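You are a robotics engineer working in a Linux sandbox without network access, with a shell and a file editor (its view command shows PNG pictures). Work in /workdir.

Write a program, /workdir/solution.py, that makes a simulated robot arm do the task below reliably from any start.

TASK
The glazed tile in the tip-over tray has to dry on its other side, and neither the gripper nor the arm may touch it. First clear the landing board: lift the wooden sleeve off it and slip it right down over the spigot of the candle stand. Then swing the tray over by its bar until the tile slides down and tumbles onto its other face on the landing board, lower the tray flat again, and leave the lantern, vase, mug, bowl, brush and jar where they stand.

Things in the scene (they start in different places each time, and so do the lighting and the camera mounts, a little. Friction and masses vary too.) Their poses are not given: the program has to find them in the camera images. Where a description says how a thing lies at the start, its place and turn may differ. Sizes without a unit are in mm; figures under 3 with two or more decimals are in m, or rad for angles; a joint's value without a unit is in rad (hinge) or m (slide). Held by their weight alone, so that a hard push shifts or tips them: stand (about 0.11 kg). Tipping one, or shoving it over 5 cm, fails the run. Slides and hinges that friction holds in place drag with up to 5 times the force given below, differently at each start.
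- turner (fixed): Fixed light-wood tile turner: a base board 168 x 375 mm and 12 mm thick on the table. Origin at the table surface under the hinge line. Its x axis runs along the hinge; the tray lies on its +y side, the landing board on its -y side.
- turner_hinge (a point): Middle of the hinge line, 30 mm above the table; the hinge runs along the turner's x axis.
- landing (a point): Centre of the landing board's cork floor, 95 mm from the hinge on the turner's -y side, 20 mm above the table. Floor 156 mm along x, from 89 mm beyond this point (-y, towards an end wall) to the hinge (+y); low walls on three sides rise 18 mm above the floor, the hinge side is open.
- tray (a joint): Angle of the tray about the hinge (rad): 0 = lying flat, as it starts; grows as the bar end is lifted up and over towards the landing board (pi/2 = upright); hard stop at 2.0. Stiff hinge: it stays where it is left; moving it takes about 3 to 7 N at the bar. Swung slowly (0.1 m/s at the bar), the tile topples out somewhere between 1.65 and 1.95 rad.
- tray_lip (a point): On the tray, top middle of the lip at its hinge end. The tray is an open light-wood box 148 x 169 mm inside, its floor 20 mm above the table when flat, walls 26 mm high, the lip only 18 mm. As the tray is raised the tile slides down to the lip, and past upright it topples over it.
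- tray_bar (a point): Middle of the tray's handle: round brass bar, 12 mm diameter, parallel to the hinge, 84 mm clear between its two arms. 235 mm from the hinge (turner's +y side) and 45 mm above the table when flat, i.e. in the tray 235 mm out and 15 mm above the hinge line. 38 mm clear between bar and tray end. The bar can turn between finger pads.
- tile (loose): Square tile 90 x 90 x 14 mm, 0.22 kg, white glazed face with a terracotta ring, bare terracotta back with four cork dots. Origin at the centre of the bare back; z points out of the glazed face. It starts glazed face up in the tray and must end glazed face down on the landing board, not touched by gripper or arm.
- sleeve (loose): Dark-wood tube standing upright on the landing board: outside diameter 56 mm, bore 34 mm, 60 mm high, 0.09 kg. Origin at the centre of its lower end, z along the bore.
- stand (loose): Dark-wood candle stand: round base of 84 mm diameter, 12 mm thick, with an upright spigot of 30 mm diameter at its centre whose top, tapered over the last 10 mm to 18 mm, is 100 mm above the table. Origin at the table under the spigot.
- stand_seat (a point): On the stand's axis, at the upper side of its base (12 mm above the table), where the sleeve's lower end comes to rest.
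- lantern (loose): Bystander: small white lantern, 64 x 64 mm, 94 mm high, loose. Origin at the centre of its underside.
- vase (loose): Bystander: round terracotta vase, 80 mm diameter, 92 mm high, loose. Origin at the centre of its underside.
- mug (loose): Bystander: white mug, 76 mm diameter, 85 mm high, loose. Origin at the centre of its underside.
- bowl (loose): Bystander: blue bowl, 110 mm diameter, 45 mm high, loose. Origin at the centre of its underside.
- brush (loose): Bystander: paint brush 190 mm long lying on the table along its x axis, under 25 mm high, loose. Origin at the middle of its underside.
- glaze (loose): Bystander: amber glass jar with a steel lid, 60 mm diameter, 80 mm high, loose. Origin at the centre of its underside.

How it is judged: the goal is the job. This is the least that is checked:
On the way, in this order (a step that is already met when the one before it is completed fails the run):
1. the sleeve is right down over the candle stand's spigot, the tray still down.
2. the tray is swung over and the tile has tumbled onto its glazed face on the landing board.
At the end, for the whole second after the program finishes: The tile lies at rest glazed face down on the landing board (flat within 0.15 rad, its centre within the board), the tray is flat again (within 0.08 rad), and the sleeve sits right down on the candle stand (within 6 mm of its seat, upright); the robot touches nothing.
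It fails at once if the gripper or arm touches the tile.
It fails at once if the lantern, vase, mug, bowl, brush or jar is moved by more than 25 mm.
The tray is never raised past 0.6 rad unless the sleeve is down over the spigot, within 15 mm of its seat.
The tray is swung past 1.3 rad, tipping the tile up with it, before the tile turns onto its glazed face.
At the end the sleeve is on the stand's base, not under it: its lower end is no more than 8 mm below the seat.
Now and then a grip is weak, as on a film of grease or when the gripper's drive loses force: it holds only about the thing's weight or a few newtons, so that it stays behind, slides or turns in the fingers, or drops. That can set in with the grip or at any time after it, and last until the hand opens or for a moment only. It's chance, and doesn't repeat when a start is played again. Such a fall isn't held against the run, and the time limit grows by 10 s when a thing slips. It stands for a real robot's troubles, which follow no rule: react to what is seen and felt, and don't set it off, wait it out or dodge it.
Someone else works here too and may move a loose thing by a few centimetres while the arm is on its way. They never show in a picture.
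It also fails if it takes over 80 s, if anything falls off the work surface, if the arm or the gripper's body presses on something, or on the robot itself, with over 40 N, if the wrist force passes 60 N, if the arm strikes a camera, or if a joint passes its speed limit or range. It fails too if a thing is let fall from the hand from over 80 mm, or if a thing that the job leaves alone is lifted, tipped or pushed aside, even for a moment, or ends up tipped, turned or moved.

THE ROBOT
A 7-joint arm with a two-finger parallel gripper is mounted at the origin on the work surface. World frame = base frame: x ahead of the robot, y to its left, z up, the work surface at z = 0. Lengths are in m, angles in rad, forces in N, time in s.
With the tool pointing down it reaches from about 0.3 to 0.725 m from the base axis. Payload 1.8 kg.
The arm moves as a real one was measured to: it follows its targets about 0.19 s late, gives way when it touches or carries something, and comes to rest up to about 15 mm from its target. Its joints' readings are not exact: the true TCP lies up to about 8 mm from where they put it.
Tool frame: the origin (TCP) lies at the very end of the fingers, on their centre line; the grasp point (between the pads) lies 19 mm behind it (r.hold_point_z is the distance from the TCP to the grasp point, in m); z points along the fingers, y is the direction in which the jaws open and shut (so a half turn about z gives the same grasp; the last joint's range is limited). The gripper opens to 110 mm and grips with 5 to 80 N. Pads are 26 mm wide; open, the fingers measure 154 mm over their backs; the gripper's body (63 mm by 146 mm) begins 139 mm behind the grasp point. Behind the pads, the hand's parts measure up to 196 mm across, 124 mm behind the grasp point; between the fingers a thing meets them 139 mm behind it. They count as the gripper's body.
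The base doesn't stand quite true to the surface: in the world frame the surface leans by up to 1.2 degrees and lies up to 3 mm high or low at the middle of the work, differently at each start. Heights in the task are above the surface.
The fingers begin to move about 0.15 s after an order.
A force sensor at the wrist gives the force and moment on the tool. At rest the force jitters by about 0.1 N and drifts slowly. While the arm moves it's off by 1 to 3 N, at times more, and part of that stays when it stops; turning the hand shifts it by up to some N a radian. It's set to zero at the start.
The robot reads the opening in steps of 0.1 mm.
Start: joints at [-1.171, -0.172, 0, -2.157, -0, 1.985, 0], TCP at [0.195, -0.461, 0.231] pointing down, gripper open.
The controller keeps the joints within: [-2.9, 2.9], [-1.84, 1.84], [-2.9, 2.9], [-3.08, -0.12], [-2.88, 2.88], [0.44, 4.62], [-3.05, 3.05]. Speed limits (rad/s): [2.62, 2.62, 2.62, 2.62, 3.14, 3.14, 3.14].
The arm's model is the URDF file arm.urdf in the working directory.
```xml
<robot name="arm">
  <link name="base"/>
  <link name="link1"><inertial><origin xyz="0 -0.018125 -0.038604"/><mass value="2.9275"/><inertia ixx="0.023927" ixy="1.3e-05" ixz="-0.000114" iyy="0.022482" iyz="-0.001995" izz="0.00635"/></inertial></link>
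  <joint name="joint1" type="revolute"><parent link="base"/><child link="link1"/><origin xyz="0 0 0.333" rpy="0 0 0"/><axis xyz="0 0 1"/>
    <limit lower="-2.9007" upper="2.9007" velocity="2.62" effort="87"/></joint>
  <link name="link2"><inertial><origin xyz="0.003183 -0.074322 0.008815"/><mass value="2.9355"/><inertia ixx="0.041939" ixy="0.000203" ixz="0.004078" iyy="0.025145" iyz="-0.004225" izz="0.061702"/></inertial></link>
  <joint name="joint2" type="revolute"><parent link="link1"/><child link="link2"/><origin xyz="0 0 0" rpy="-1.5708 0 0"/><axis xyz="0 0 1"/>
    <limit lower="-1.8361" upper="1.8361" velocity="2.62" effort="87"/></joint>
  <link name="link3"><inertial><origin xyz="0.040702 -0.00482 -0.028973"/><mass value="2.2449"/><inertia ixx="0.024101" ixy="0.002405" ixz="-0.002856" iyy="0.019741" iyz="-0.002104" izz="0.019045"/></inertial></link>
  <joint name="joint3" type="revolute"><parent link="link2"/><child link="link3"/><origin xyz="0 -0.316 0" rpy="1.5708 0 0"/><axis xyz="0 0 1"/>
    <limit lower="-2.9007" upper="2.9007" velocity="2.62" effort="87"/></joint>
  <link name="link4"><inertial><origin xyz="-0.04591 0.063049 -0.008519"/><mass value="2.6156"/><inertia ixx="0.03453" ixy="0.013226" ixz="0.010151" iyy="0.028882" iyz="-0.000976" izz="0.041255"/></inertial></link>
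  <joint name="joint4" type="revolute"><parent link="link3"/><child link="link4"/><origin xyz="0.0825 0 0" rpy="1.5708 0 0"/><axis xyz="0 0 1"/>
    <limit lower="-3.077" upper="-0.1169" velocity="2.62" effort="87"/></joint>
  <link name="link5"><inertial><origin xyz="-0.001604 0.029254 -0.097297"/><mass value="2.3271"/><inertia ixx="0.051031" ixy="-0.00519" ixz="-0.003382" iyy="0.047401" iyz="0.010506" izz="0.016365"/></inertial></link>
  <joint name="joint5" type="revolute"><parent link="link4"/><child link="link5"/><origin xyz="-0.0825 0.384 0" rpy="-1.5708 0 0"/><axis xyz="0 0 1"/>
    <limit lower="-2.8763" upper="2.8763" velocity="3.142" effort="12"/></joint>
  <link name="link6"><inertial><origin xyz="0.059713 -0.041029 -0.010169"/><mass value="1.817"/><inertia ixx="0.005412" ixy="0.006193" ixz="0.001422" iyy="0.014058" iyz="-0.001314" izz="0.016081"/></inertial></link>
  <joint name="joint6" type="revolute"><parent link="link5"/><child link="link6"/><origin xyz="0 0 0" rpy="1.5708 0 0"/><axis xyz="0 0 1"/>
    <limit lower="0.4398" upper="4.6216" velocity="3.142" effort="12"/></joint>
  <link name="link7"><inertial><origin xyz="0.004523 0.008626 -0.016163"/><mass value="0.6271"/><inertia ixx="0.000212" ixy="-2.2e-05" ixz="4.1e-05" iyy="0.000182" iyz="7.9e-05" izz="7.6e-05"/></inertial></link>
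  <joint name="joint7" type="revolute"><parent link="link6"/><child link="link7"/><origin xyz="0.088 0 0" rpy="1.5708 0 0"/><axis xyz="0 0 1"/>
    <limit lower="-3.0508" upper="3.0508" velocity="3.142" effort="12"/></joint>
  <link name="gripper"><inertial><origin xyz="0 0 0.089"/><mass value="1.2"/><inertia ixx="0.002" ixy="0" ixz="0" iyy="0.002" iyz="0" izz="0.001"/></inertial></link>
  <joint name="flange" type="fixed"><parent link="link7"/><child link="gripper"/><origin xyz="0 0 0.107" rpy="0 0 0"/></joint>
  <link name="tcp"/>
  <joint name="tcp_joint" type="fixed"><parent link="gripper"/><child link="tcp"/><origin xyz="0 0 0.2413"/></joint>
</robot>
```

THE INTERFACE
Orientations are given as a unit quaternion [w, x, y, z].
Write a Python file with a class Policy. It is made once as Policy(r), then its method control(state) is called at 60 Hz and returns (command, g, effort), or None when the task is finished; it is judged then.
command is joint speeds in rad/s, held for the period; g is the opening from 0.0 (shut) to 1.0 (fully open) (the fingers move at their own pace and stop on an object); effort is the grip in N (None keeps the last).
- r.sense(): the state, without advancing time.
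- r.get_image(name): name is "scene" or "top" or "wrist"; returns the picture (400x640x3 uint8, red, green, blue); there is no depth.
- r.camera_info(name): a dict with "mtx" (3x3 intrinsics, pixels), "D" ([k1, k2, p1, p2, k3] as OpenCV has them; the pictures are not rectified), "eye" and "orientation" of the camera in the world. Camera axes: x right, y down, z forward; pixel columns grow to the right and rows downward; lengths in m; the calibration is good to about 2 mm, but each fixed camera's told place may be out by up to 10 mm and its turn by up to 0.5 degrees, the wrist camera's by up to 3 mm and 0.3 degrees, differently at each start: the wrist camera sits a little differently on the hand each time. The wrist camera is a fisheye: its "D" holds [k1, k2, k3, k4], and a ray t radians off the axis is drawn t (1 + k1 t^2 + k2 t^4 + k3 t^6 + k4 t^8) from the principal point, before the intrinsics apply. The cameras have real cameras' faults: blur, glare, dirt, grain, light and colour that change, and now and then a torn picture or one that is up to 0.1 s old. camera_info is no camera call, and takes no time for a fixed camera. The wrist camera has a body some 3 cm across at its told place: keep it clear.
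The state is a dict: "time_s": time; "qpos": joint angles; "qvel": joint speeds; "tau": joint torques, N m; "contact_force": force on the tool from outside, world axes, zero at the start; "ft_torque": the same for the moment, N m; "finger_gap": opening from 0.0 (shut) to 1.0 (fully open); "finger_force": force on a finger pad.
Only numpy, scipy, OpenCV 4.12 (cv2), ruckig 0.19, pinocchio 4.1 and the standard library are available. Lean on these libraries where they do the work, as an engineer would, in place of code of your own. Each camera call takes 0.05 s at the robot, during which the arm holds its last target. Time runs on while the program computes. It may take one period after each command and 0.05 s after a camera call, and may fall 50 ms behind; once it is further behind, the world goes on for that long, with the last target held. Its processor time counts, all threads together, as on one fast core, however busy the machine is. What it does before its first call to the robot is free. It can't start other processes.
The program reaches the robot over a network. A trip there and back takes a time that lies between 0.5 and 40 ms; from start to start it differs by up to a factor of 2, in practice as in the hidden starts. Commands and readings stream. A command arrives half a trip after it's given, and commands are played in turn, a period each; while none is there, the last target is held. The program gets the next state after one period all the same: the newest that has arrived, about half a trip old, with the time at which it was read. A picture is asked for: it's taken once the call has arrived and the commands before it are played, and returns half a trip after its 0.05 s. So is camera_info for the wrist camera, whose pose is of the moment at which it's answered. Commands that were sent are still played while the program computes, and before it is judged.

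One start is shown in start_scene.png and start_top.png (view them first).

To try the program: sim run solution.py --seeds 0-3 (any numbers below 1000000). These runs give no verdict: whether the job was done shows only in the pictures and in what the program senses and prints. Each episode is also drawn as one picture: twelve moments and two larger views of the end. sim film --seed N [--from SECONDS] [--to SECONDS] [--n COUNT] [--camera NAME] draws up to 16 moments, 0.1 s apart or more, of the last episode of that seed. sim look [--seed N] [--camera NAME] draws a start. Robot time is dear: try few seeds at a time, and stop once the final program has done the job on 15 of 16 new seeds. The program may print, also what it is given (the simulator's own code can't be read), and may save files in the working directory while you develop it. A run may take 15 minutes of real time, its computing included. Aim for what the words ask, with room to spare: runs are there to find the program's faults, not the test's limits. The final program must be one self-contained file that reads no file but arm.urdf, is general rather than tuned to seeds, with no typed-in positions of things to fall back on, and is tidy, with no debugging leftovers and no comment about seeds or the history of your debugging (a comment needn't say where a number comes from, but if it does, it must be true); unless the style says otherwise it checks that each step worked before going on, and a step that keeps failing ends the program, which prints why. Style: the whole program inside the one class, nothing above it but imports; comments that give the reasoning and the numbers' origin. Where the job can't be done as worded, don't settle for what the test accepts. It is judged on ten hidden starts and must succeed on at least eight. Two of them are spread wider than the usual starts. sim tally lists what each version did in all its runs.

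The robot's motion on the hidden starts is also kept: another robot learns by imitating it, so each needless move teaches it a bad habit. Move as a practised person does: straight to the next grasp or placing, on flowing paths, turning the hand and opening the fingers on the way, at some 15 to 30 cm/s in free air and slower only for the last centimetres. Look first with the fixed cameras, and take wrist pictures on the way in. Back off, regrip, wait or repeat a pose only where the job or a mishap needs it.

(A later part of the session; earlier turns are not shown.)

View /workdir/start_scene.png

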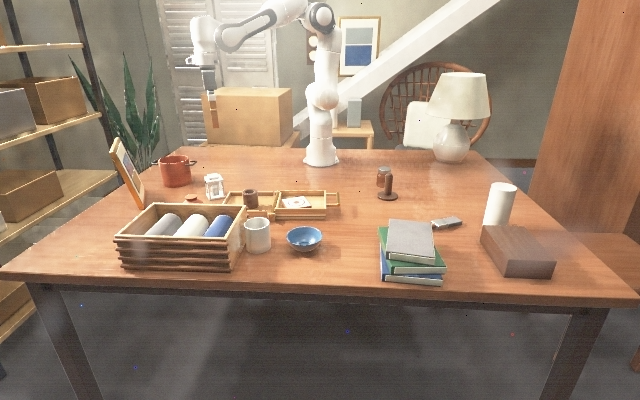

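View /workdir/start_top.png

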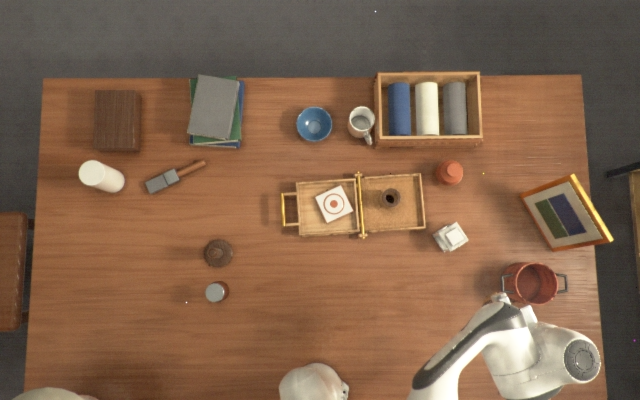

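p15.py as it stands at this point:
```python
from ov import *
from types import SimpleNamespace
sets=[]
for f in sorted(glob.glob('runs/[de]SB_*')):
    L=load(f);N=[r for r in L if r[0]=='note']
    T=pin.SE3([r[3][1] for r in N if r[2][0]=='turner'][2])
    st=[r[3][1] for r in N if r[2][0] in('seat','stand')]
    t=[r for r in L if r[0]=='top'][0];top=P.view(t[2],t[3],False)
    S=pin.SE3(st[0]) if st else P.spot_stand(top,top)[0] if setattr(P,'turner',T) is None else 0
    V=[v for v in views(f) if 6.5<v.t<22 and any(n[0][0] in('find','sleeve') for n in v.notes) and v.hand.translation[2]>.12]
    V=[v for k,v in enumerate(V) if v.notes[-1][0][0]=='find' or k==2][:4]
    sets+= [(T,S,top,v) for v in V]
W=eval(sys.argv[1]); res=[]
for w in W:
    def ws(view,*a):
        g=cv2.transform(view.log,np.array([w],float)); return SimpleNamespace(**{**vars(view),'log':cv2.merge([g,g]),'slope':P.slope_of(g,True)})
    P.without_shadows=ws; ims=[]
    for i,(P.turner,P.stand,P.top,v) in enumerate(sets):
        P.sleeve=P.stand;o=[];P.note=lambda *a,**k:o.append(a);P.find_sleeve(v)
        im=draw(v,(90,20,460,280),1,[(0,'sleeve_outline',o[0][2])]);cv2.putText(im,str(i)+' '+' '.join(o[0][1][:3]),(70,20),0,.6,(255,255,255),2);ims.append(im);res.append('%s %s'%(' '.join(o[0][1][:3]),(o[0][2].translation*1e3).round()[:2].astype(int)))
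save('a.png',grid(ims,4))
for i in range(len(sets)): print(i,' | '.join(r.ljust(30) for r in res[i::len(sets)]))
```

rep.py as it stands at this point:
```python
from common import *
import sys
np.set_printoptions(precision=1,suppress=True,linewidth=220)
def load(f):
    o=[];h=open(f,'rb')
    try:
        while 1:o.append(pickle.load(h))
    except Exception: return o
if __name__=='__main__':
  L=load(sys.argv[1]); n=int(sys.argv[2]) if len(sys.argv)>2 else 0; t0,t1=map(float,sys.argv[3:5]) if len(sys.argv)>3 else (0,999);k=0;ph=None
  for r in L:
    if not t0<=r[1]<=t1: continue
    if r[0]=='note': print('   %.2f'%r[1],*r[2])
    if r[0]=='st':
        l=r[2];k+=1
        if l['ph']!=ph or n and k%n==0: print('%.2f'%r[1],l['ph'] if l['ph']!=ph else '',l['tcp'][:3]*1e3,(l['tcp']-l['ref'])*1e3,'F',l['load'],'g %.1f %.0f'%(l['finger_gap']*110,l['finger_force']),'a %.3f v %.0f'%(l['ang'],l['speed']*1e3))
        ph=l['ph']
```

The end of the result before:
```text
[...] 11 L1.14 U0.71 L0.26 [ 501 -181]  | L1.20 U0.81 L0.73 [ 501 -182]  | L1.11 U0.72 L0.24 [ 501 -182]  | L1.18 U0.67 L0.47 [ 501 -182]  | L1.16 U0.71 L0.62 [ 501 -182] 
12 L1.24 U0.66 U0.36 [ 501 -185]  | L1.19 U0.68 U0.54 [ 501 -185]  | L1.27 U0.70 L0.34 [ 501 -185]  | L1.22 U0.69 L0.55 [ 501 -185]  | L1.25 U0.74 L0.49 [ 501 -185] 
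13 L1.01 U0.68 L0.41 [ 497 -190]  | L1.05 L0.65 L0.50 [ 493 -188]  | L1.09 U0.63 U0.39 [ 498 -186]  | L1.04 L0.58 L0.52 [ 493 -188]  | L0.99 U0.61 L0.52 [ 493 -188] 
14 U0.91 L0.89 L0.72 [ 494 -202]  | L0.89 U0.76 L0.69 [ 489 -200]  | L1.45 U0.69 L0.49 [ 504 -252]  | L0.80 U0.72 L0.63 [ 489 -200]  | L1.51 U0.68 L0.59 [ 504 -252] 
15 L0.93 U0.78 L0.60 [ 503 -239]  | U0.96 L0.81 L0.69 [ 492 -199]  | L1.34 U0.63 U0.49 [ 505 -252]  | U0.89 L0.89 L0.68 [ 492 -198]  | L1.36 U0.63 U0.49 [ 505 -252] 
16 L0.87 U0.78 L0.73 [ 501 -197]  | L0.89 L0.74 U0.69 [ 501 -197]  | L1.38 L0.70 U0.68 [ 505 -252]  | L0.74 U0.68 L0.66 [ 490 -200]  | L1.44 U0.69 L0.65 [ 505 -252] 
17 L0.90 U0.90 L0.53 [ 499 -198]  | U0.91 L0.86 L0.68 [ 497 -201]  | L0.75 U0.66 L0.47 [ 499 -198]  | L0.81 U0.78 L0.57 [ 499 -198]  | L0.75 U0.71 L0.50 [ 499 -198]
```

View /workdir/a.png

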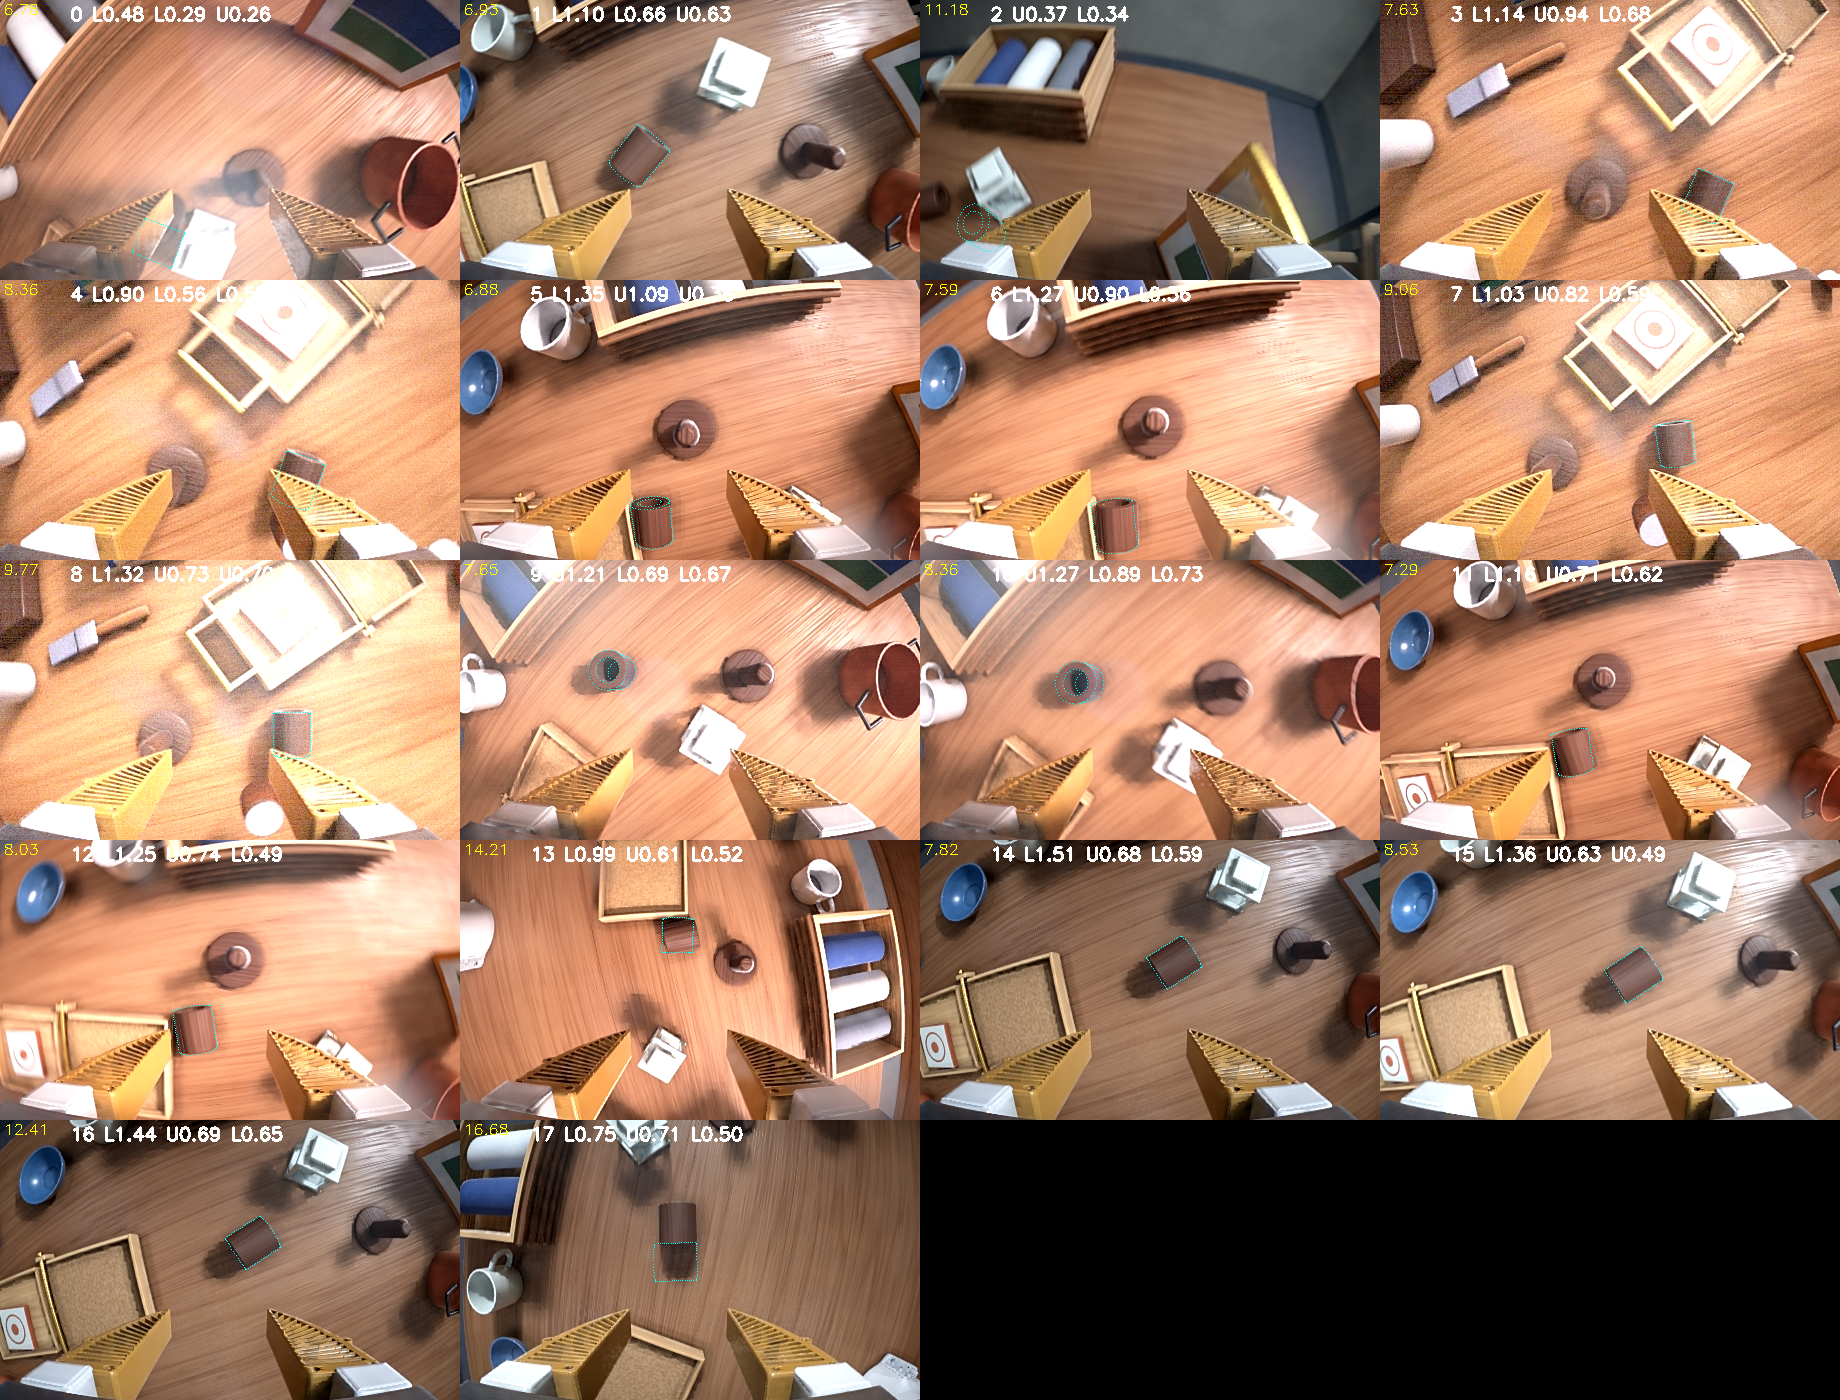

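```bash
cd /workdir && python p15.py "[(0,1,-.8),(0,1,-.87),(0,1,-.93),(0,1,-1)]"; python rep.py runs/eSB_1799219790711144286.pkl 0 | cut -c1-200 | sed -n 12,70p; python rep.py runs/eSB_1799219791254883753.pkl 0 | cut -c1-200 | sed -n 12,80p
```

```text
0 L0.18 U0.15 L0.11 [ 590 -386]  | L0.27 U0.24 L0.16 [ 345 -536]  | L0.23 U0.13 L0.11 [ 344 -536]  | U0.14 L0.11 L0.10 [ 578 -257] 
1 L1.07 L0.77 U0.57 [ 537 -241]  | L1.00 U0.48 L0.42 [ 537 -241]  | L0.94 U0.47 L0.36 [ 537 -241]  | L0.87 U0.36 L0.30 [ 537 -241] 
2  [ 453 -446]                   |  [ 453 -446]                   | L0.13 U-0.04 [ 455 -369]       |  [ 453 -446]                  
3 L1.17 U0.98 L0.45 [380 228]    | L1.15 U0.93 L0.38 [380 228]    | L1.09 U0.84 L0.31 [379 227]    | L1.03 U0.60 L0.33 [379 227]   
4 L0.91 U0.60 L0.52 [369 220]    | L0.84 U0.57 L0.46 [373 219]    | L0.83 U0.62 L0.23 [373 219]    | L0.81 U0.58 U0.38 [373 219]   
5 L1.58 U1.06 L0.23 [ 479 -171]  | L1.51 U0.85 L0.26 [ 479 -171]  | L1.35 U0.82 L0.28 [ 479 -171]  | L1.14 U0.51 U0.20 [ 479 -171] 
6 L1.49 U0.88 L0.39 [ 479 -170]  | L1.44 U0.84 L0.33 [ 479 -170]  | L1.36 U0.76 U0.29 [ 479 -170]  | L1.18 U0.67 L0.12 [ 479 -170] 
7 L1.25 U0.67 L0.60 [404 180]    | L1.21 U0.58 U0.33 [404 180]    | L1.23 U0.41 U0.32 [404 180]    | L1.22 U0.61 U0.27 [404 180]   
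8 L1.24 U0.70 L0.37 [403 181]    | L1.19 U0.68 U0.21 [405 181]    | L1.14 U0.65 L0.21 [405 181]    | L1.13 U0.64 L0.25 [405 181]   
9 U1.31 L0.72 L0.47 [ 585 -307]  | U1.31 L0.72 U0.25 [ 585 -307]  | U1.29 L0.70 L0.24 [ 585 -307]  | U1.24 L0.68 U0.24 [ 585 -307] 
10 U1.36 L0.95 L0.61 [ 586 -306]  | U1.39 L0.92 U0.35 [ 586 -306]  | U1.36 L0.90 U0.35 [ 586 -306]  | U1.33 L0.84 U0.21 [ 586 -306] 
11 L1.11 U0.72 L0.24 [ 501 -182]  | L1.21 U0.63 L0.37 [ 501 -185]  | L1.14 U0.62 U0.39 [ 501 -185]  | L1.04 U0.64 U0.23 [ 501 -185] 
12 L1.27 U0.70 L0.34 [ 501 -185]  | L1.24 U0.69 L0.36 [ 501 -185]  | L1.15 U0.66 U0.30 [ 501 -185]  | L1.05 U0.61 U0.34 [ 501 -185] 
13 L1.09 U0.63 U0.39 [ 498 -186]  | L0.92 U0.61 U0.26 [ 499 -190]  | L0.81 U0.63 U0.16 [ 498 -190]  | L0.66 U0.63 L0.22 [ 498 -190] 
14 L1.45 U0.69 L0.49 [ 504 -252]  | L1.39 U0.63 L0.51 [ 504 -252]  | L1.24 U0.55 U0.47 [ 504 -252]  | L1.06 U0.47 L0.41 [ 504 -252] 
15 L1.34 U0.63 U0.49 [ 505 -252]  | L1.28 U0.62 U0.51 [ 505 -252]  | L1.22 U0.59 U0.52 [ 505 -252]  | L1.10 U0.49 U0.42 [ 505 -252] 
16 L1.38 L0.70 U0.68 [ 505 -252]  | L1.33 L0.64 U0.63 [ 505 -252]  | L1.19 L0.51 U0.47 [ 505 -252]  | L1.00 U0.47 L0.45 [ 505 -252] 
17 L0.75 U0.66 L0.47 [ 499 -198]  | L1.27 U0.62 L0.41 [ 506 -252]  | L1.18 U0.62 L0.30 [ 506 -252]  | L1.03 U0.50 U0.29 [ 506 -252] 
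   4.32 turner 0.578 0.798 [607.9, 45.8, 4.8, 0.0, -0.1, 19.9]
   4.32 sleeve 0.198 0.639 [-20.4, -60.2, 50.3, 0.0, 0.0, 0.0]
4.92 seat_sleeve/pick_sleeve/grip [608.5 -16.5  53.5] [-0.9  1.   1.7  1.5  3.8  1. ] F [ 0.3  0.1 -0.7] g 84.0 0 a 0.000 v 89
5.18 seat_sleeve/carry_sleeve [608.9 -17.6  47.4] [-0.4  0.2 -2.9  1.1  2.2 -2.2] F [ 0.  -0.2 -0. ] g 53.8 31 a 0.000 v 5
   5.90 held 0.708 0.403 0.77 [-1.4, 0.5, -5.3, 0.0, -0.7, -0.0]
   6.65 held 0.849 0.408 0.863 [-1.1, 0.6, -6.4, 0.1, -0.8, 0.0]
   7.12 held 0.767 0.381 0.753 [-1.0, 0.5, -6.3, 0.1, -0.7, 0.0]
   7.12 stand 0.018 0.0 [383.2, 325.3, 3.8, -0.1, -0.1, 19.9]
   7.21 INJECT drop
   7.53 held 0.302 -0.086 0.379 [5.0, 0.9, -1.1, 0.1, -1.4, -0.0]
   7.53 held 0.302 0.016 0.407 [-10.6, 1.5, -51.5, 0.1, -8.8, -0.0]
   7.53 stand 0.259 0.0 [442.0, 367.3, 3.9, -0.1, -0.1, 19.9]
7.64 seat_sleeve/recover_sleeve/release [474.2 279.2 159.3] [-3.4  3.7  1.8 -1.  -1.2  3.6] F [ 0.2 -0.3 -0.4] g 33.8 0 a 0.000 v 224
8.04 seat_sleeve/recover_sleeve [460.7 331.4 158. ] [-0.2 -3.1  0.6 -1.  -1.2  4. ] F [-0.   0.3  0. ] g 78.1 0 a 0.000 v 103
   9.06 find ['L1.44', 'U0.90', 'U0.42', 'L0.31'] [404.0, 180.8, 32.1, -8.6, -89.6, -8.6]
9.06 seat_sleeve/lay_on_landing/pick_sleeve/approach [435.4 289.3 200.5] [-1.2 -3.6  0.5 -4.1  0.3 -5.4] F [-0.3 -1.   0.3] g 84.0 0 a 0.000 v 24
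   9.42 sleeve 1.556 1.0 [-143.8, 199.2, 27.5, -24.9, -87.5, -25.1]
   9.77 sleeve 1.136 1.0 [-145.3, 196.3, 27.6, -26.0, -87.3, -26.1]
   10.13 sleeve 1.267 1.0 [-148.4, 198.7, 27.6, -23.7, -87.5, -23.9]
   10.51 sleeve 1.368 1.0 [-146.9, 196.1, 27.2, -24.9, -86.1, -25.6]
   10.86 sleeve 1.578 1.0 [-145.4, 197.1, 27.4, -26.1, -86.0, -26.7]
   11.22 sleeve 1.5 1.0 [-144.8, 196.9, 27.7, -26.0, -86.2, -26.6]
   11.59 sleeve 1.524 1.0 [-145.1, 197.3, 28.5, -25.0, -86.6, -25.6]
12.03 seat_sleeve/lay_on_landing/pick_sleeve/grip [404.8 184.   32.4] [-0.2  1.1  2.2 -0.5 -0.9  0.8] F [ 0.7 -1.2 -1. ] g 84.0 0 a 0.000 v 84
12.29 seat_sleeve/lay_on_landing/put_on_landing [403.5 181.1  25.8] [-0.8 -0.7 -2.8  4.3  0.5  2.7] F [-0.   0.1 -0.2] g 57.5 30 a 0.000 v 2
14.54 seat_sleeve/lay_on_landing/put_on_landing/set_down [623.4 -29.5 157.4] [-7.8  5.7  1.1 37.2 -1.4 -2.5] F [ 0.4  2.2 -0.4] g 57.5 30 a 0.000 v 210
16.21 seat_sleeve/lay_on_landing/put_on_landing/release [639.2 -42.7  45.1] [0. 0. 0. 0. 0. 0.] F [-0.6  0.3 -0.3] g 57.5 30 a 0.000 v 10
   16.46 turner 0.427 0.77 [607.0, 45.6, 5.4, -0.5, 0.1, 20.0]
   16.46 sleeve 1.367 1.0 [1.8, -94.0, 46.2, -68.3, -68.2, -70.4]
16.46 seat_sleeve/right_sleeve/pick_sleeve/approach [639.3 -42.6  44.3] [ 0.1  0.2 -0.8  0.4 -0.7  1.5] F [-0.4  0.4  0.4] g 77.7 0 a 0.000 v 3
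18.42 seat_sleeve/right_sleeve/pick_sleeve/grip [642.9 -37.8  43.9] [  3.5  -2.4   2.1  21.3 -10.8 -18.5] F [ 2.  -3.3 -0.4] g 84.0 0 a 0.000 v 44
18.68 seat_sleeve/right_sleeve/stand_on_landing/put_on_landing [640.4 -34.5  39.3] [ 1.1  0.9 -2.4 18.5 -8.8 -6.7] F [-0.2  0.2 -0.2] g 56.2 28 a 0.000 v 12
21.32 seat_sleeve/right_sleeve/stand_on_landing/put_on_landing/set_down [643.2 -51.8  94.7] [ -0.8   1.5   1.4  -2.2 -27.8 -10.4] F [-0.1  0.1  1.5] g 56.2 28 a 0.000 v 9
21.80 seat_sleeve/right_sleeve/stand_on_landing/put_on_landing/release [644.3 -55.5  73.7] [0. 0. 0. 0. 0. 0.] F [-0.9  0.3  5.5] g 56.2 29 a 0.000 v 76
   22.05 turner 0.257 0.698 [607.0, 57.4, 4.0, -0.4, 0.5, 19.8]
   22.05 sleeve 0.006 0.453 [-16.4, -45.4, 75.0, -0.6, 0.1, 89.9]
22.05 seat_sleeve/pick_sleeve/approach [648.3 -57.1  76.6] [  4.   -1.6   2.9 -10.   16.3 -15.5] F [-0.  -0.7  2.2] g 77.3 0 a 0.000 v 32
   22.42 turner 0.319 0.67 [606.6, 57.6, 4.5, -0.4, 0.6, 19.9]
   22.42 sleeve 0.117 0.543 [-14.4, -64.2, 75.5, -0.6, 0.1, 89.9]
   22.77 turner 0.338 0.638 [606.0, 57.0, 5.9, 0.2, 1.0, 20.3]
   22.77 sleeve 0.088 0.327 [-2.9, -70.6, 74.7, -0.6, 0.1, 89.9]
   23.12 turner 0.449 0.787 [608.7, 49.3, 5.1, 0.1, 0.5, 20.2]
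   23.12 sleeve 0.165 0.454 [-12.8, -78.1, 74.2, -0.6, 0.1, 89.9]
   23.47 turner 0.536 0.77 [608.5, 49.4, 6.5, 0.5, 0.5, 20.2]
   23.47 sleeve 0.219 0.453 [-6.9, -85.2, 73.0, -0.6, 0.1, 89.9]
   23.82 turner 0.543 0.83 [609.5, 47.2, 5.7, 0.5, 0.5, 20.2]
   23.82 sleeve 0.291 0.373 [-11.2, -93.7, 71.3, -0.6, 0.1, 89.9]
   24.18 turner 0.561 0.814 [610.1, 44.6, 5.6, 0.4, 0.4, 20.1]
   24.18 sleeve 0.173 0.39 [-12.5, -85.9, 72.6, -0.6, 0.1, 89.9]
   24.54 turner 0.539 0.883 [610.1, 43.1, 4.4, 0.1, 0.4, 20.0]
   24.54 sleeve 0.275 0.459 [-11.8, -96.2, 71.8, -0.6, 0.1, 89.9]
25.24 seat_sleeve/pick_sleeve/grip [632.3 -45.8  70.6] [-0.5  4.2 -1.3  0.7 -8.7 -0.5] F [ 0.   0.7 -1.6] g 84.0 0 a 0.000 v 54
25.51 seat_sleeve/carry_sleeve [632.3 -49.9  69.5] [-0.3  0.4 -2.2  0.4 -7.  -0.9] F [-0.1 -0.  -0.6] g 52.3 32 a 0.000 v 12
   26.16 held 0.282 0.377 0.811 [-8.2, 0.8, 7.9, 0.0, -2.0, 0.0]
   26.93 held 0.595 0.458 0.693 [-10.2, 0.3, 15.9, 0.0, -1.9, -0.0]
   27.57 held 0.76 0.502 0.773 [-9.9, 0.5, 14.6, 0.0, -1.7, 0.0]
   27.57 stand 0.31 0.574 [444.4, 365.7, 9.5, 0.4, 0.4, 20.1]
   4.55 held 0.722 0.508 0.778 [-0.4, -0.9, -7.3, 0.0, -0.4, -0.0]
   4.97 held 0.833 0.527 0.847 [-0.6, -1.1, -7.0, 0.1, -0.5, 0.0]
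   4.97 stand 0.352 0.436 [575.7, -259.7, 8.3, -0.9, 0.1, -12.2]
   5.38 held 0.764 0.449 0.792 [-0.6, -1.0, -6.9, 0.1, -0.7, 0.0]
   5.38 stand 0.415 0.511 [576.3, -260.3, 10.2, -0.9, 0.1, -12.2]
   5.45 INJECT drop
   5.80 held 0.131 -0.009 0.235 [8.6, -1.1, -9.5, 0.1, -1.5, -0.0]
   5.80 held 0.131 0.135 0.329 [10.8, -1.1, 3.3, 0.1, -23.7, -0.0]
   5.80 stand 0.351 0.609 [589.5, -254.5, 10.0, -0.9, 0.1, -12.2]
5.88 seat_sleeve/recover_sleeve/release [ 563.9 -243.1  166.8] [-0.5  0.8  3.6 -1.4 -5.   0.7] F [-0.2  0.1 -0. ] g 37.0 0 a 0.000 v 178
6.28 seat_sleeve/recover_sleeve [ 583.  -272.9  163.4] [ 0.1  2.8  0.2  1.5 -0.4 -0.3] F [-0.2  0.2  0.2] g 78.3 0 a 0.000 v 65
   7.29 find ['L1.15', 'U0.72', 'L0.26', 'U0.24'] [500.9, -181.4, 32.5, 126.1, -4.3, 124.3]
7.29 seat_sleeve/lay_on_landing/pick_sleeve/approach [ 520.9 -231.7  200.8] [-4.4  1.1  0.8  2.8  4.6 -2.2] F [-1.   0.6 -0.4] g 84.0 0 a 0.000 v 21
   7.66 sleeve 1.133 1.0 [72.1, -227.5, 28.1, -126.8, -0.7, -125.5]
   8.03 sleeve 1.24 1.0 [72.3, -231.2, 28.0, -122.9, -9.8, -120.6]
   8.38 sleeve 1.204 1.0 [71.5, -227.1, 28.3, -123.0, -9.3, -120.9]
   8.74 sleeve 1.042 1.0 [71.4, -223.6, 28.5, -123.5, -8.0, -121.8]
   9.11 sleeve 0.837 1.0 [70.4, -220.8, 28.4, -128.0, -0.8, -124.4]
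   9.47 sleeve 0.797 1.0 [70.7, -221.2, 28.3, -127.6, -1.3, -124.0]
   9.84 sleeve 0.751 1.0 [70.6, -221.4, 28.2, -128.2, -0.2, -124.6]
10.35 seat_sleeve/lay_on_landing/pick_sleeve/grip [ 501.6 -176.7   33.3] [-0.2 -0.2  2.9 12.7 -3.5  0.2] F [ 0.6  0.7 -0.4] g 84.0 0 a 0.000 v 91
10.60 seat_sleeve/recover_sleeve/release [ 500.6 -173.7   26. ] [-0.6  1.6 -2.7  3.9 -2.8  2. ] F [-0.6  0.1 -0.2] g 61.1 30 a 0.000 v 11
   10.83 sleeve 0.401 0.0 [74.0, -250.2, 28.6, -123.4, -10.8, -119.2]
10.83 seat_sleeve/recover_sleeve [ 500.6 -174.7   26.2] [-0.5  0.6 -2.4 -0.6  0.7 -0.6] F [-0.5 -0.2 -0.2] g 77.1 0 a 0.000 v 11
   12.45 find ['L0.80', 'U0.50', 'L0.26', 'L0.24'] [500.8, -176.1, 32.5, 121.9, -10.7, 122.2]
   12.45 seat 0.143 0.413 [3.5, 13.7, 42.4, 0.2, -0.1, -0.0]
   14.21 find ['L0.99', 'U0.67', 'L0.41', 'U0.35'] [497.2, -190.0, 32.8, -75.8, -65.6, -75.2]
14.21 seat_sleeve/lay_on_landing/pick_sleeve/approach [ 475.4 -304.   299.7] [ 0.1 -2.9 -0.3 -2.6  0.1  0.1] F [-0.6 -1.1  0.1] g 84.0 0 a 0.000 v 25
   14.57 sleeve 0.963 1.0 [69.5, -236.2, 28.1, -68.2, -69.2, -69.0]
   14.92 sleeve 1.061 1.0 [69.9, -232.6, 28.3, -61.4, -73.8, -61.8]
   15.27 sleeve 1.094 1.0 [67.9, -232.1, 28.4, -61.3, -73.5, -62.0]
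   15.63 sleeve 0.967 1.0 [64.8, -231.3, 28.6, -64.8, -71.4, -65.6]
   15.98 sleeve 0.967 1.0 [64.0, -229.4, 28.7, -67.0, -69.0, -68.8]
   16.34 sleeve 0.956 1.0 [64.7, -229.2, 28.7, -66.9, -68.1, -69.6]
   16.69 sleeve 0.859 1.0 [62.5, -228.3, 28.6, -63.0, -70.2, -66.1]
   17.06 sleeve 0.768 1.0 [61.2, -227.2, 27.5, -65.1, -69.2, -67.7]
   17.41 sleeve 0.659 0.0 [61.1, -226.6, 27.3, -64.6, -69.5, -67.3]
   17.77 sleeve 0.789 1.0 [61.2, -227.2, 26.9, -65.7, -68.3, -68.8]
   18.21 sleeve 0.671 0.0 [61.8, -226.6, 26.8, -65.9, -67.4, -69.8]
18.21 seat_sleeve/recover_sleeve [ 491.8 -185.3   38.8] [ 0.  0. -0.  0.  0.  0.] F [-2.2 -1.1  8. ] g 83.9 5 a 0.000 v 2
   19.79 find ['L0.82', 'U0.54', 'U0.27', 'U0.25'] [498.7, -176.5, 32.4, -126.4, -2.6, -125.7]
   19.79 seat 0.237 0.404 [-0.1, 15.1, 42.7, 0.3, 0.0, 0.0]
   21.59 find ['L0.76', 'U0.54', 'U0.46', 'L0.45'] [493.0, -172.9, 32.5, -123.3, -9.4, -122.2]
   21.59 seat 0.145 0.41 [-8.2, 12.3, 41.5, 0.0, 0.1, -0.0]
   23.15 find ['L1.08', 'U0.75', 'U0.35', 'L0.35'] [500.0, -176.0, 32.5, 122.0, -11.9, 120.9]
23.15 seat_sleeve/lay_on_landing/pick_sleeve/approach [ 555.9 -193.8  297.2] [ 4.9  1.6 -2.8  1.7  0.2  4.1] F [ 0.8  5.  -0.7] g 84.0 0 a 0.000 v 27
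   23.51 sleeve 1.073 1.0 [71.3, -230.9, 28.1, -125.6, -3.9, -123.9]
   23.86 sleeve 1.058 1.0 [71.3, -228.9, 28.3, -128.1, 1.6, -126.2]
   24.21 sleeve 1.008 1.0 [71.2, -227.7, 28.4, -125.5, -5.4, -122.6]
   24.56 sleeve 0.91 1.0 [68.9, -221.5, 28.5, -128.2, -1.9, -123.1]
   24.91 sleeve 0.474 0.0 [69.8, -222.0, 28.7, -129.3, 0.2, -123.7]
   25.27 sleeve 0.799 1.0 [69.2, -223.7, 28.3, -127.2, -4.1, -121.8]
   25.62 sleeve 0.853 1.0 [59.5, -199.3, 28.0, -120.0, -16.6, -116.2]
   25.98 sleeve 0.687 0.0 [65.3, -195.2, 28.1, -126.6, -3.4, -123.2]
   26.33 sleeve 0.674 0.0 [64.1, -196.0, 28.2, -126.0, -4.3, -122.9]
   26.68 sleeve 0.96 1.0 [60.9, -198.3, 28.0, -120.4, -14.2, -118.4]
   27.03 sleeve 1.055 1.0 [70.7, -231.2, 27.4, -121.9, -11.6, -119.7]
   27.40 sleeve 0.692 0.0 [66.1, -220.3, 27.5, -120.5, -14.1, -118.2]
27.82 seat_sleeve/lay_on_landing/pick_sleeve/grip [ 499.5 -181.1   31.2] [ 0.1  2.5  1.8 -6.5 -2.8  1. ] F [-0.1 -0.4 -1.3] g 84.0 0 a 0.000 v 76
28.08 seat_sleeve/lay_on_landing/put_on_landing [ 498.8 -184.1   25.6] [-0.4  0.8 -2.5  0.7 -3.   1.9] F [-0.2 -0.1  0.4] g 57.5 30 a 0.000 v 12
30.62 seat_sleeve/lay_on_landing/put_on_landing/set_down [463.6 -49.5 154. ] [ 0.5 -6.2 -0.1 31.   2.5 -0.6] F [-1.2 -4.8 -1.3] g 57.5 30 a 0.000 v 86
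31.70 seat_sleeve/lay_on_landing/put_on_landing/release [459.4 -35.2  45.1] [0. 0. 0. 0. 0. 0.] F [-1.3 -0.   5.3] g 57.5 30 a 0.000 v 33
   31.95 turner 0.553 0.75 [478.8, 58.6, 1.3, -1.0, 0.1, -12.3]
   31.95 sleeve 1.712 1.0 [1.2, -95.6, 47.2, 69.3, -71.3, 67.2]
31.95 seat_sleeve/right_sleeve/pick_sleeve/approach [460.4 -35.3  45.6] [ 1.1 -0.1  0.5  0.8 -2.4 -0.1] F [-0.3  0.   1.1] g 77.8 0 a 0.000 v 8
34.12 seat_sleeve/right_sleeve/pick_sleeve/grip [464.1 -29.4  42.7] [  2.4  -0.1   2.7  21.7 -33.8 -13.2] F [1.4 2.  2.3] g 84.0 0 a 0.000 v 231
34.38 seat_sleeve/right_sleeve/stand_on_landing/put_on_landing [466.7 -36.6  28.8] [  5.1  -7.4 -11.2   9.5  -4.3  -0.1] F [ 0.3  0.5 -1.4] g 56.8 30 a 0.000 v 80
```

```bash
cd /workdir && sim film --seed 6 --from 16.2 --to 22.2 --n 12
```

```text
picture: /workdir/pics/part_0_6.png
```

View /workdir/pics/part_0_6.png

```bash
cd /workdir && python rep.py runs/eSB_1799219790711144286.pkl 8 16.4 22.1 | cut -c1-200; python rep.py runs/eSB_1799219790880840465.pkl 0 | cut -c1-200 | tail -48
```

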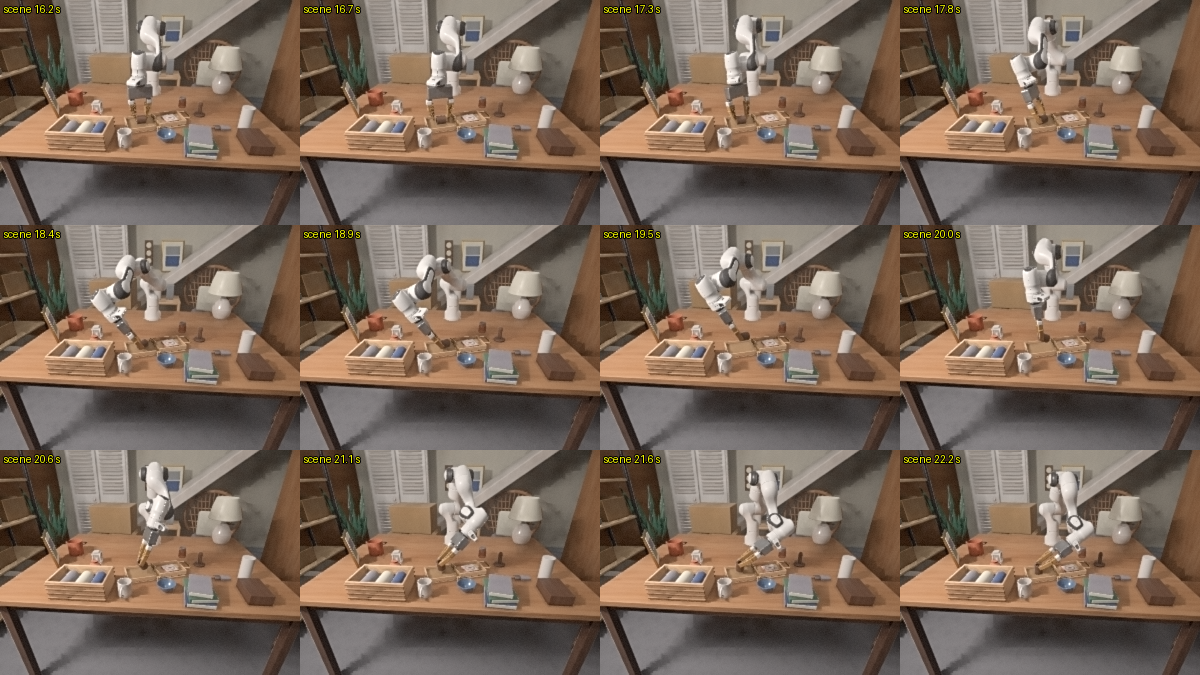

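```text
16.41 seat_sleeve/lay_on_landing/put_on_landing/release [639.3 -42.7  44.2] [ 0.1  0.1 -0.9  0.5 -0.3  0.8] F [-0.5  0.4  0.1] g 66.5 0 a 0.000 v 3
   16.46 turner 0.427 0.77 [607.0, 45.6, 5.4, -0.5, 0.1, 20.0]
   16.46 sleeve 1.367 1.0 [1.8, -94.0, 46.2, -68.3, -68.2, -70.4]
16.46 seat_sleeve/right_sleeve/pick_sleeve/approach [639.3 -42.6  44.3] [ 0.1  0.2 -0.8  0.4 -0.7  1.5] F [-0.4  0.4  0.4] g 77.7 0 a 0.000 v 3
16.58  [639.5 -42.4  44.6] [ 0.3  0.1 -0.3 -1.3 -0.8  2.5] F [0.1 0.  0.1] g 83.6 0 a 0.000 v 3
16.72  [640.  -42.3  44.9] [  0.7  -0.2   2.2 -22.8  13.3   1.9] F [ 0.2 -0.2  0.4] g 84.0 0 a 0.000 v 19
16.85  [643.2 -42.1  43.2] [  4.   -0.7   1.5 -52.5  29.1  -5.2] F [0.9 0.6 0.4] g 84.0 0 a 0.000 v 25
16.98  [643.1 -41.5  41.4] [  3.9  -0.5  -0.4 -82.5  36.4  -7.7] F [0.2 0.  0.5] g 84.0 0 a 0.000 v 21
17.12  [639.7 -41.4  40.6] [   0.4   -1.    -1.1 -108.1   40.8   -6.7] F [-0.9 -0.7  0.3] g 84.0 0 a 0.000 v 24
17.25  [638.3 -40.2  41.7] [  -0.9   -0.3    0.  -124.2   50.3   -6.1] F [-0.8 -0.7 -0.2] g 84.0 0 a 0.000 v 19
17.38  [639.8 -38.7  43.7] [   0.5    0.6    2.  -135.3   60.3  -13.5] F [-0.7 -0.6 -0.4] g 84.0 0 a 0.000 v 16
17.52  [638.3 -36.7  44.3] [  -1.     2.1    2.6 -145.6   75.2  -14.7] F [ 0.4 -1.1 -0.7] g 84.0 0 a 0.000 v 26
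17.65  [636.7 -33.8  44.3] [  -2.6    4.5    2.6 -150.8   82.9  -12.1] F [-0.1 -1.6 -0.8] g 84.0 0 a 0.000 v 21
17.78  [635.4 -31.7  44.5] [  -3.9    6.1    2.8 -145.1   77.4  -13.6] F [ 0.4 -1.5 -0.4] g 84.0 0 a 0.000 v 18
17.92  [633.1 -31.5  44.9] [  -6.2    5.7    3.2 -117.3   54.2  -18.6] F [ 0.1 -2.3  0.2] g 84.0 0 a 0.000 v 15
18.05  [635.4 -33.8  44.1] [ -3.9   2.9   2.4 -84.1  28.8 -22.6] F [ 0.2 -3.  -1. ] g 84.0 0 a 0.000 v 27
18.18  [635.1 -35.3  47.2] [ -4.3   0.9   5.5 -22.   12.1 -15.8] F [ 1.6 -3.3 -0.8] g 84.0 0 a 0.000 v 36
18.32  [638.6 -37.6  47.5] [ -0.7  -1.9   5.8  17.6  -7.4 -15.6] F [ 1.6 -3.2 -0.8] g 84.0 0 a 0.000 v 64
18.42 seat_sleeve/right_sleeve/pick_sleeve/grip [642.9 -37.8  43.9] [  3.5  -2.4   2.1  21.3 -10.8 -18.5] F [ 2.  -3.3 -0.4] g 84.0 0 a 0.000 v 44
18.45  [642.6 -37.5  42.5] [  3.2  -2.1   0.8  20.8 -11.3 -16.6] F [-0.1  0.1 -0.2] g 84.0 0 a 0.000 v 47
18.58  [640.2 -35.5  39.8] [  0.9  -0.   -2.   19.4 -11.2  -7.9] F [-0. -0.  0.] g 82.4 0 a 0.000 v 22
18.68 seat_sleeve/right_sleeve/stand_on_landing/put_on_landing [640.4 -34.5  39.3] [ 1.1  0.9 -2.4 18.5 -8.8 -6.7] F [-0.2  0.2 -0.2] g 56.2 28 a 0.000 v 12
18.72  [640.5 -34.1  39.3] [ 1.1  1.3 -2.5 18.  -8.3 -6.5] F [-0.1  0.3 -0.2] g 56.2 29 a 0.000 v 7
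18.85  [640.5 -34.3  40.1] [ 1.2  1.1 -4.7 14.8 -5.4 -5.3] F [-0.3  0.4 -0.5] g 56.2 28 a 0.000 v 17
18.98  [641.7 -35.8  44.9] [  2.3  -0.4 -11.2  12.6  -0.9  -8.8] F [-0.3  0.2 -1. ] g 56.2 28 a 0.000 v 69
19.12  [640.3 -36.1  58.9] [  0.8  -0.3 -13.6  10.7  -4.2  -7.1] F [-0.5  0.  -0.6] g 56.2 28 a 0.000 v 133
19.25  [638.9 -36.6  77.1] [ -0.8   0.3  -9.6   9.2 -20.   -4.6] F [-1.4  0.1 -1. ] g 56.2 28 a 0.000 v 135
19.38  [640.8 -37.2  92.5] [  0.8   0.7  -0.2   7.9 -47.3  -6.5] F [-0.1 -0.5  0.2] g 56.2 28 a 0.000 v 79
19.52  [643.6 -38.7  96.1] [  3.2   0.3   2.8   6.  -65.9  -8.8] F [ 0.1 -0.7  0.5] g 56.2 28 a 0.000 v 25
19.65  [644.4 -39.2  93.3] [  3.8   0.7  -0.    5.1 -70.5  -7.8] F [ 0.4 -0.5  0.5] g 56.2 28 a 0.000 v 20
19.78  [642.9 -38.5  92. ] [  2.1   2.4  -1.3   5.6 -69.   -4.3] F [ 0.3 -0.3 -0. ] g 56.2 28 a 0.000 v 13
19.92  [641.8 -39.2  93. ] [  0.7   2.8  -0.3   5.6 -67.3  -3.4] F [ 0.2 -0.2 -0.1] g 56.2 28 a 0.000 v 17
20.05  [641.2 -41.1  94.3] [ -0.2   2.    1.    4.6 -66.3  -3.9] F [ 0.2 -0.2  1.2] g 56.2 28 a 0.000 v 15
20.18  [640.8 -42.4  94.6] [ -0.9   1.7   1.3   3.9 -66.4  -3.6] F [ 0.2 -0.6  1.4] g 56.2 28 a 0.000 v 7
20.32  [640.6 -43.   93.9] [ -1.4   2.2   0.6   3.9 -66.9  -2.7] F [-0.  -0.6  0.9] g 56.2 28 a 0.000 v 6
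20.45  [640.6 -43.7  93.3] [ -1.6   2.6   0.    4.1 -67.1  -1.8] F [ 0.3 -0.3  1.3] g 56.2 28 a 0.000 v 8
20.58  [640.8 -45.   93.3] [ -1.8   2.4  -0.    3.8 -66.5  -1. ] F [ 0.3 -0.7  1.9] g 56.2 28 a 0.000 v 12
20.72  [641.5 -46.2  93.7] [ -1.3   2.3   0.4   3.2 -65.5  -3.3] F [-0.2 -0.8  1.6] g 56.2 28 a 0.000 v 16
20.85  [642.2 -47.   94.4] [ -0.9   2.5   1.    2.2 -65.5  -7.6] F [-0.2 -1.   2.2] g 56.2 28 a 0.000 v 14
20.98  [642.3 -49.1  95.1] [ -1.1   1.5   1.8   0.5 -62.4  -6.3] F [-0.1 -0.4  2.4] g 56.2 28 a 0.000 v 14
21.12  [642.6 -50.4  95.1] [ -1.    1.3   1.8  -1.  -58.4  -8.1] F [ 0.3 -0.9  2.4] g 56.2 28 a 0.000 v 9
21.25  [642.8 -51.5  94.8] [ -1.1   1.2   1.5  -1.8 -40.5  -9.4] F [-0.1 -0.1  1.7] g 56.2 28 a 0.000 v 7
21.32 seat_sleeve/right_sleeve/stand_on_landing/put_on_landing/set_down [643.2 -51.8  94.7] [ -0.8   1.5   1.4  -2.2 -27.8 -10.4] F [-0.1  0.1  1.5] g 56.2 28 a 0.000 v 9
21.38  [643.9 -51.9  94.5] [ -0.2   1.7   1.5  -3.  -15.4 -12. ] F [0.1 0.  0.2] g 56.2 28 a 0.000 v 12
21.52  [645.1 -51.8  93.5] [  0.9   1.9   4.1  -5.9   5.2 -15.5] F [ 0.2 -0.1  0.6] g 56.2 28 a 0.000 v 19
21.65  [644.9 -53.1  88.2] [  0.6   1.   10.3 -10.9   9.4 -15.5] F [ 0.2 -0.5  1.5] g 56.2 28 a 0.000 v 68
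21.78  [644.1 -55.3  75.5] [ -0.3  -0.9  13.2 -12.2   7.4 -11.4] F [ 0.  -0.7  2. ] g 56.2 28 a 0.000 v 118
21.80 seat_sleeve/right_sleeve/stand_on_landing/put_on_landing/release [644.3 -55.5  73.7] [0. 0. 0. 0. 0. 0.] F [-0.9  0.3  5.5] g 56.2 29 a 0.000 v 76
21.92  [647.4 -60.   74.1] [ 3.1 -4.5  0.3  1.4 22.4 -2.1] F [-2.6 -0.3 10.6] g 56.0 29 a 0.000 v 10
   22.05 turner 0.257 0.698 [607.0, 57.4, 4.0, -0.4, 0.5, 19.8]
   22.05 sleeve 0.006 0.453 [-16.4, -45.4, 75.0, -0.6, 0.1, 89.9]
22.05 seat_sleeve/pick_sleeve/approach [648.3 -57.1  76.6] [  4.   -1.6   2.9 -10.   16.3 -15.5] F [-0.  -0.7  2.2] g 77.3 0 a 0.000 v 32
   5.63 stand 0.489 0.774 [461.9, -441.2, 6.6, -0.3, -0.0, 10.7]
5.97 seat_sleeve/recover_sleeve/release [ 481.1 -351.5  162. ] [ 2.3 15.8  2.3  0.7 -3.7 -2.5] F [0.2 0.8 0.5] g 33.8 0 a 0.000 v 219
6.37 seat_sleeve/recover_sleeve [ 473.7 -432.9  161.1] [-1.1  0.8  1.4 -0.8 -2.7 -1.7] F [ 0.  -1.   0.2] g 78.1 0 a 0.000 v 111
   7.65 find ['U1.31', 'L1.13', 'L0.38', 'U0.36'] [585.1, -307.0, 35.5, -0.4, 0.1, 10.7]
7.65 seat_sleeve/pick_sleeve/approach [ 449.5 -321.6  200.4] [-0.9  4.2  0.4  2.4  3.3  1.5] F [-0.5  0.8  0.2] g 84.0 0 a 0.000 v 24
   8.01 sleeve 0.342 0.707 [27.3, -332.7, 32.3, -0.0, 0.2, -0.0]
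   8.36 sleeve 0.337 0.667 [28.6, -332.0, 30.7, -0.0, 0.2, -0.0]
   8.72 sleeve 0.285 0.619 [33.3, -331.7, 31.9, -0.0, 0.2, -0.0]
   9.10 sleeve 0.419 0.755 [29.2, -329.3, 29.1, -0.0, 0.2, -0.0]
9.65 seat_sleeve/pick_sleeve/grip [ 586.5 -304.2   32.4] [ 0.3  0.3  2.4 -0.   1.6  1.4] F [-0.3 -0.3 -0.3] g 84.0 0 a 0.000 v 93
9.92 seat_sleeve/carry_sleeve [ 586.5 -302.5   25.5] [ 0.3  1.2 -3.1  1.4  2.2  0.7] F [0.3 0.  0.6] g 52.9 35 a 0.000 v 20
   10.73 held 0.732 0.529 0.676 [-1.5, 1.4, -5.7, 0.0, -0.3, -0.0]
   10.73 stand 0.31 0.404 [441.5, -451.4, 5.8, -0.3, -0.0, 10.7]
   11.15 held 0.746 0.524 0.795 [-1.2, 1.6, -6.5, 0.0, 0.2, -0.0]
   11.15 stand 0.453 0.766 [442.0, -452.0, 5.9, -0.3, -0.0, 10.7]
   11.55 held 0.681 0.483 0.764 [-1.0, 1.7, -7.3, 0.0, 0.4, 0.0]
   11.55 stand 0.395 0.513 [443.2, -452.7, 5.9, -0.3, -0.0, 10.7]
   11.87 held 0.75 0.39 0.75 [-1.2, 1.7, -6.4, 0.0, -0.0, -0.0]
   11.87 stand 0.43 0.564 [443.7, -452.9, 5.9, -0.3, -0.0, 10.7]
   12.07 held 0.722 0.305 0.726 [-1.5, 1.6, -5.9, 0.0, -0.0, 0.0]
   12.07 stand 0.457 0.667 [443.5, -454.5, 5.9, -0.3, -0.0, 10.7]
12.19 seat_sleeve/lower_sleeve [ 442.4 -452.4  154.3] [-2.9 -1.5  3.4  0.5  0.6 -0.9] F [-0.5 -0.5 -1. ] g 52.9 30 a 0.000 v 52
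   13.18 held 0.681 0.307 0.699 [-1.1, 1.7, -5.9, -0.0, 0.4, 0.0]
14.36 seat_sleeve/lower_sleeve/release [ 445.5 -452.9   40.1] [0. 0. 0. 0. 0. 0.] F [0.2 2.  6.3] g 53.0 30 a 0.000 v 34
14.57 tip_tile/take_bar/approach [ 446.5 -453.4   40.4] [ 1.  -0.6  0.3  0.4 -3.1 -0. ] F [0.5 0.5 1.5] g 63.9 0 a 0.000 v 3
   17.66 turner 0.48 0.566 [497.8, 16.5, 5.0, -0.2, -0.1, 10.6]
   18.02 turner 0.474 0.632 [497.9, 15.0, 3.7, -0.1, 0.1, 10.5]
   18.38 turner 0.409 0.756 [497.0, 18.9, 3.9, -0.6, 0.2, 10.3]
   18.73 turner 0.344 0.753 [496.5, 19.6, 3.9, -0.2, 0.2, 10.4]
19.34 tip_tile/take_bar/grip [452.9 250.5  28.4] [-1.5  0.8  2.8 -2.4  0.8  0.9] F [ 0.9 -0.8 -0.1] g 38.0 0 a 0.000 v 91
19.62 tip_tile/swing_until_done/swing [452.7 253.1  21. ] [-0.   0.  -0.   0.8  1.9  2.7] F [ 1.6  0.4 -3.6] g 8.5 50 a 0.000 v 24
   20.26 INJECT up
20.44 tip_tile/swing_until_done/release [457.6 234.6 100.5] [0. 0. 0. 0. 0. 0.] F [ 0.2  3.2 -6. ] g 13.2 1 a 0.334 v 223
   20.62 tray 0.371 0.661 0.315 [496.3, 20.3, 33.4, 18.1, 1.8, 10.3]
20.62 tip_tile/swing_until_done/take_bar/approach [464.8 226.1 130.5] [  7.2  -8.5  30.   -9.2 -25.2   0. ] F [ 0.9 -0.7  4.2] g 31.2 0 a 0.315 v 52
20.80 tip_tile/swing_until_done/take_bar/grip [455.8 236.3  98.7] [-1.6  1.5 -1.1  3.2 -6.2 -1.4] F [-1.1  1.3 -4.5] g 37.8 0 a 0.315 v 237
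21.08 tip_tile/swing_until_done/swing [453.6 234.   86. ] [-0.   0.  -0.  -0.5 17.5 -2.4] F [-2.3  0.5 -1.3] g 8.5 50 a 0.315 v 53
   25.57 tile 0.74
   26.53 INJECT down
26.72 tip_tile/swing_until_done/release [451.8 243.   71.8] [0. 0. 0. 0. 0. 0.] F [ 0.5 -2.4  2.9] g 13.3 0 a 0.255 v 143
   26.90 tray 0.465 0.667 0.186 [497.5, 14.0, 35.2, 9.9, 1.2, 10.5]
26.90 tip_tile/swing_until_done/take_bar/approach [447.5 249.1  56.7] [ -4.3   6.1 -15.1  -2.9   8.5   4. ] F [-0.4  1.1 -0.4] g 31.2 0 a 0.186 v 33
27.33 tip_tile/swing_until_done/take_bar/grip [456.  238.8  71. ] [ 0.3 -0.2  4.6 -1.6 -2.4 -1.5] F [ 0.5 -1.   2.7] g 38.0 0 a 0.186 v 56
27.62 tip_tile/swing_until_done/swing [454.1 242.8  64.5] [ 0.  -0.   0.   3.6  1.3  3.6] F [ 1.5  0.1 -2.5] g 8.6 50 a 0.186 v 38
28.85 tip_tile/leave_tray/release [451.8 252.6   8.4] [0. 0. 0. 0. 0. 0.] F [-4.1 -1.5 14.8] g 8.5 50 a -0.055 v 13
29.10 tip_tile/leave_tray [451.8 252.6   8.9] [ 0.1  0.   0.5  3.2 -1.2 -0.6] F [-0.3 -0.4  1.2] g 30.4 0 a -0.055 v 2
   29.93 tray 0.499 0.652 -0.04 [497.1, 17.2, 34.7, -2.9, -0.0, 10.6]
29.93  [453.4 252.8  72.9] [ 1.6  0.3  4.1 -0.1 -6.  -1.1] F [-0.  -0.2  1.8] g 38.0 0 a -0.040 v 17
```

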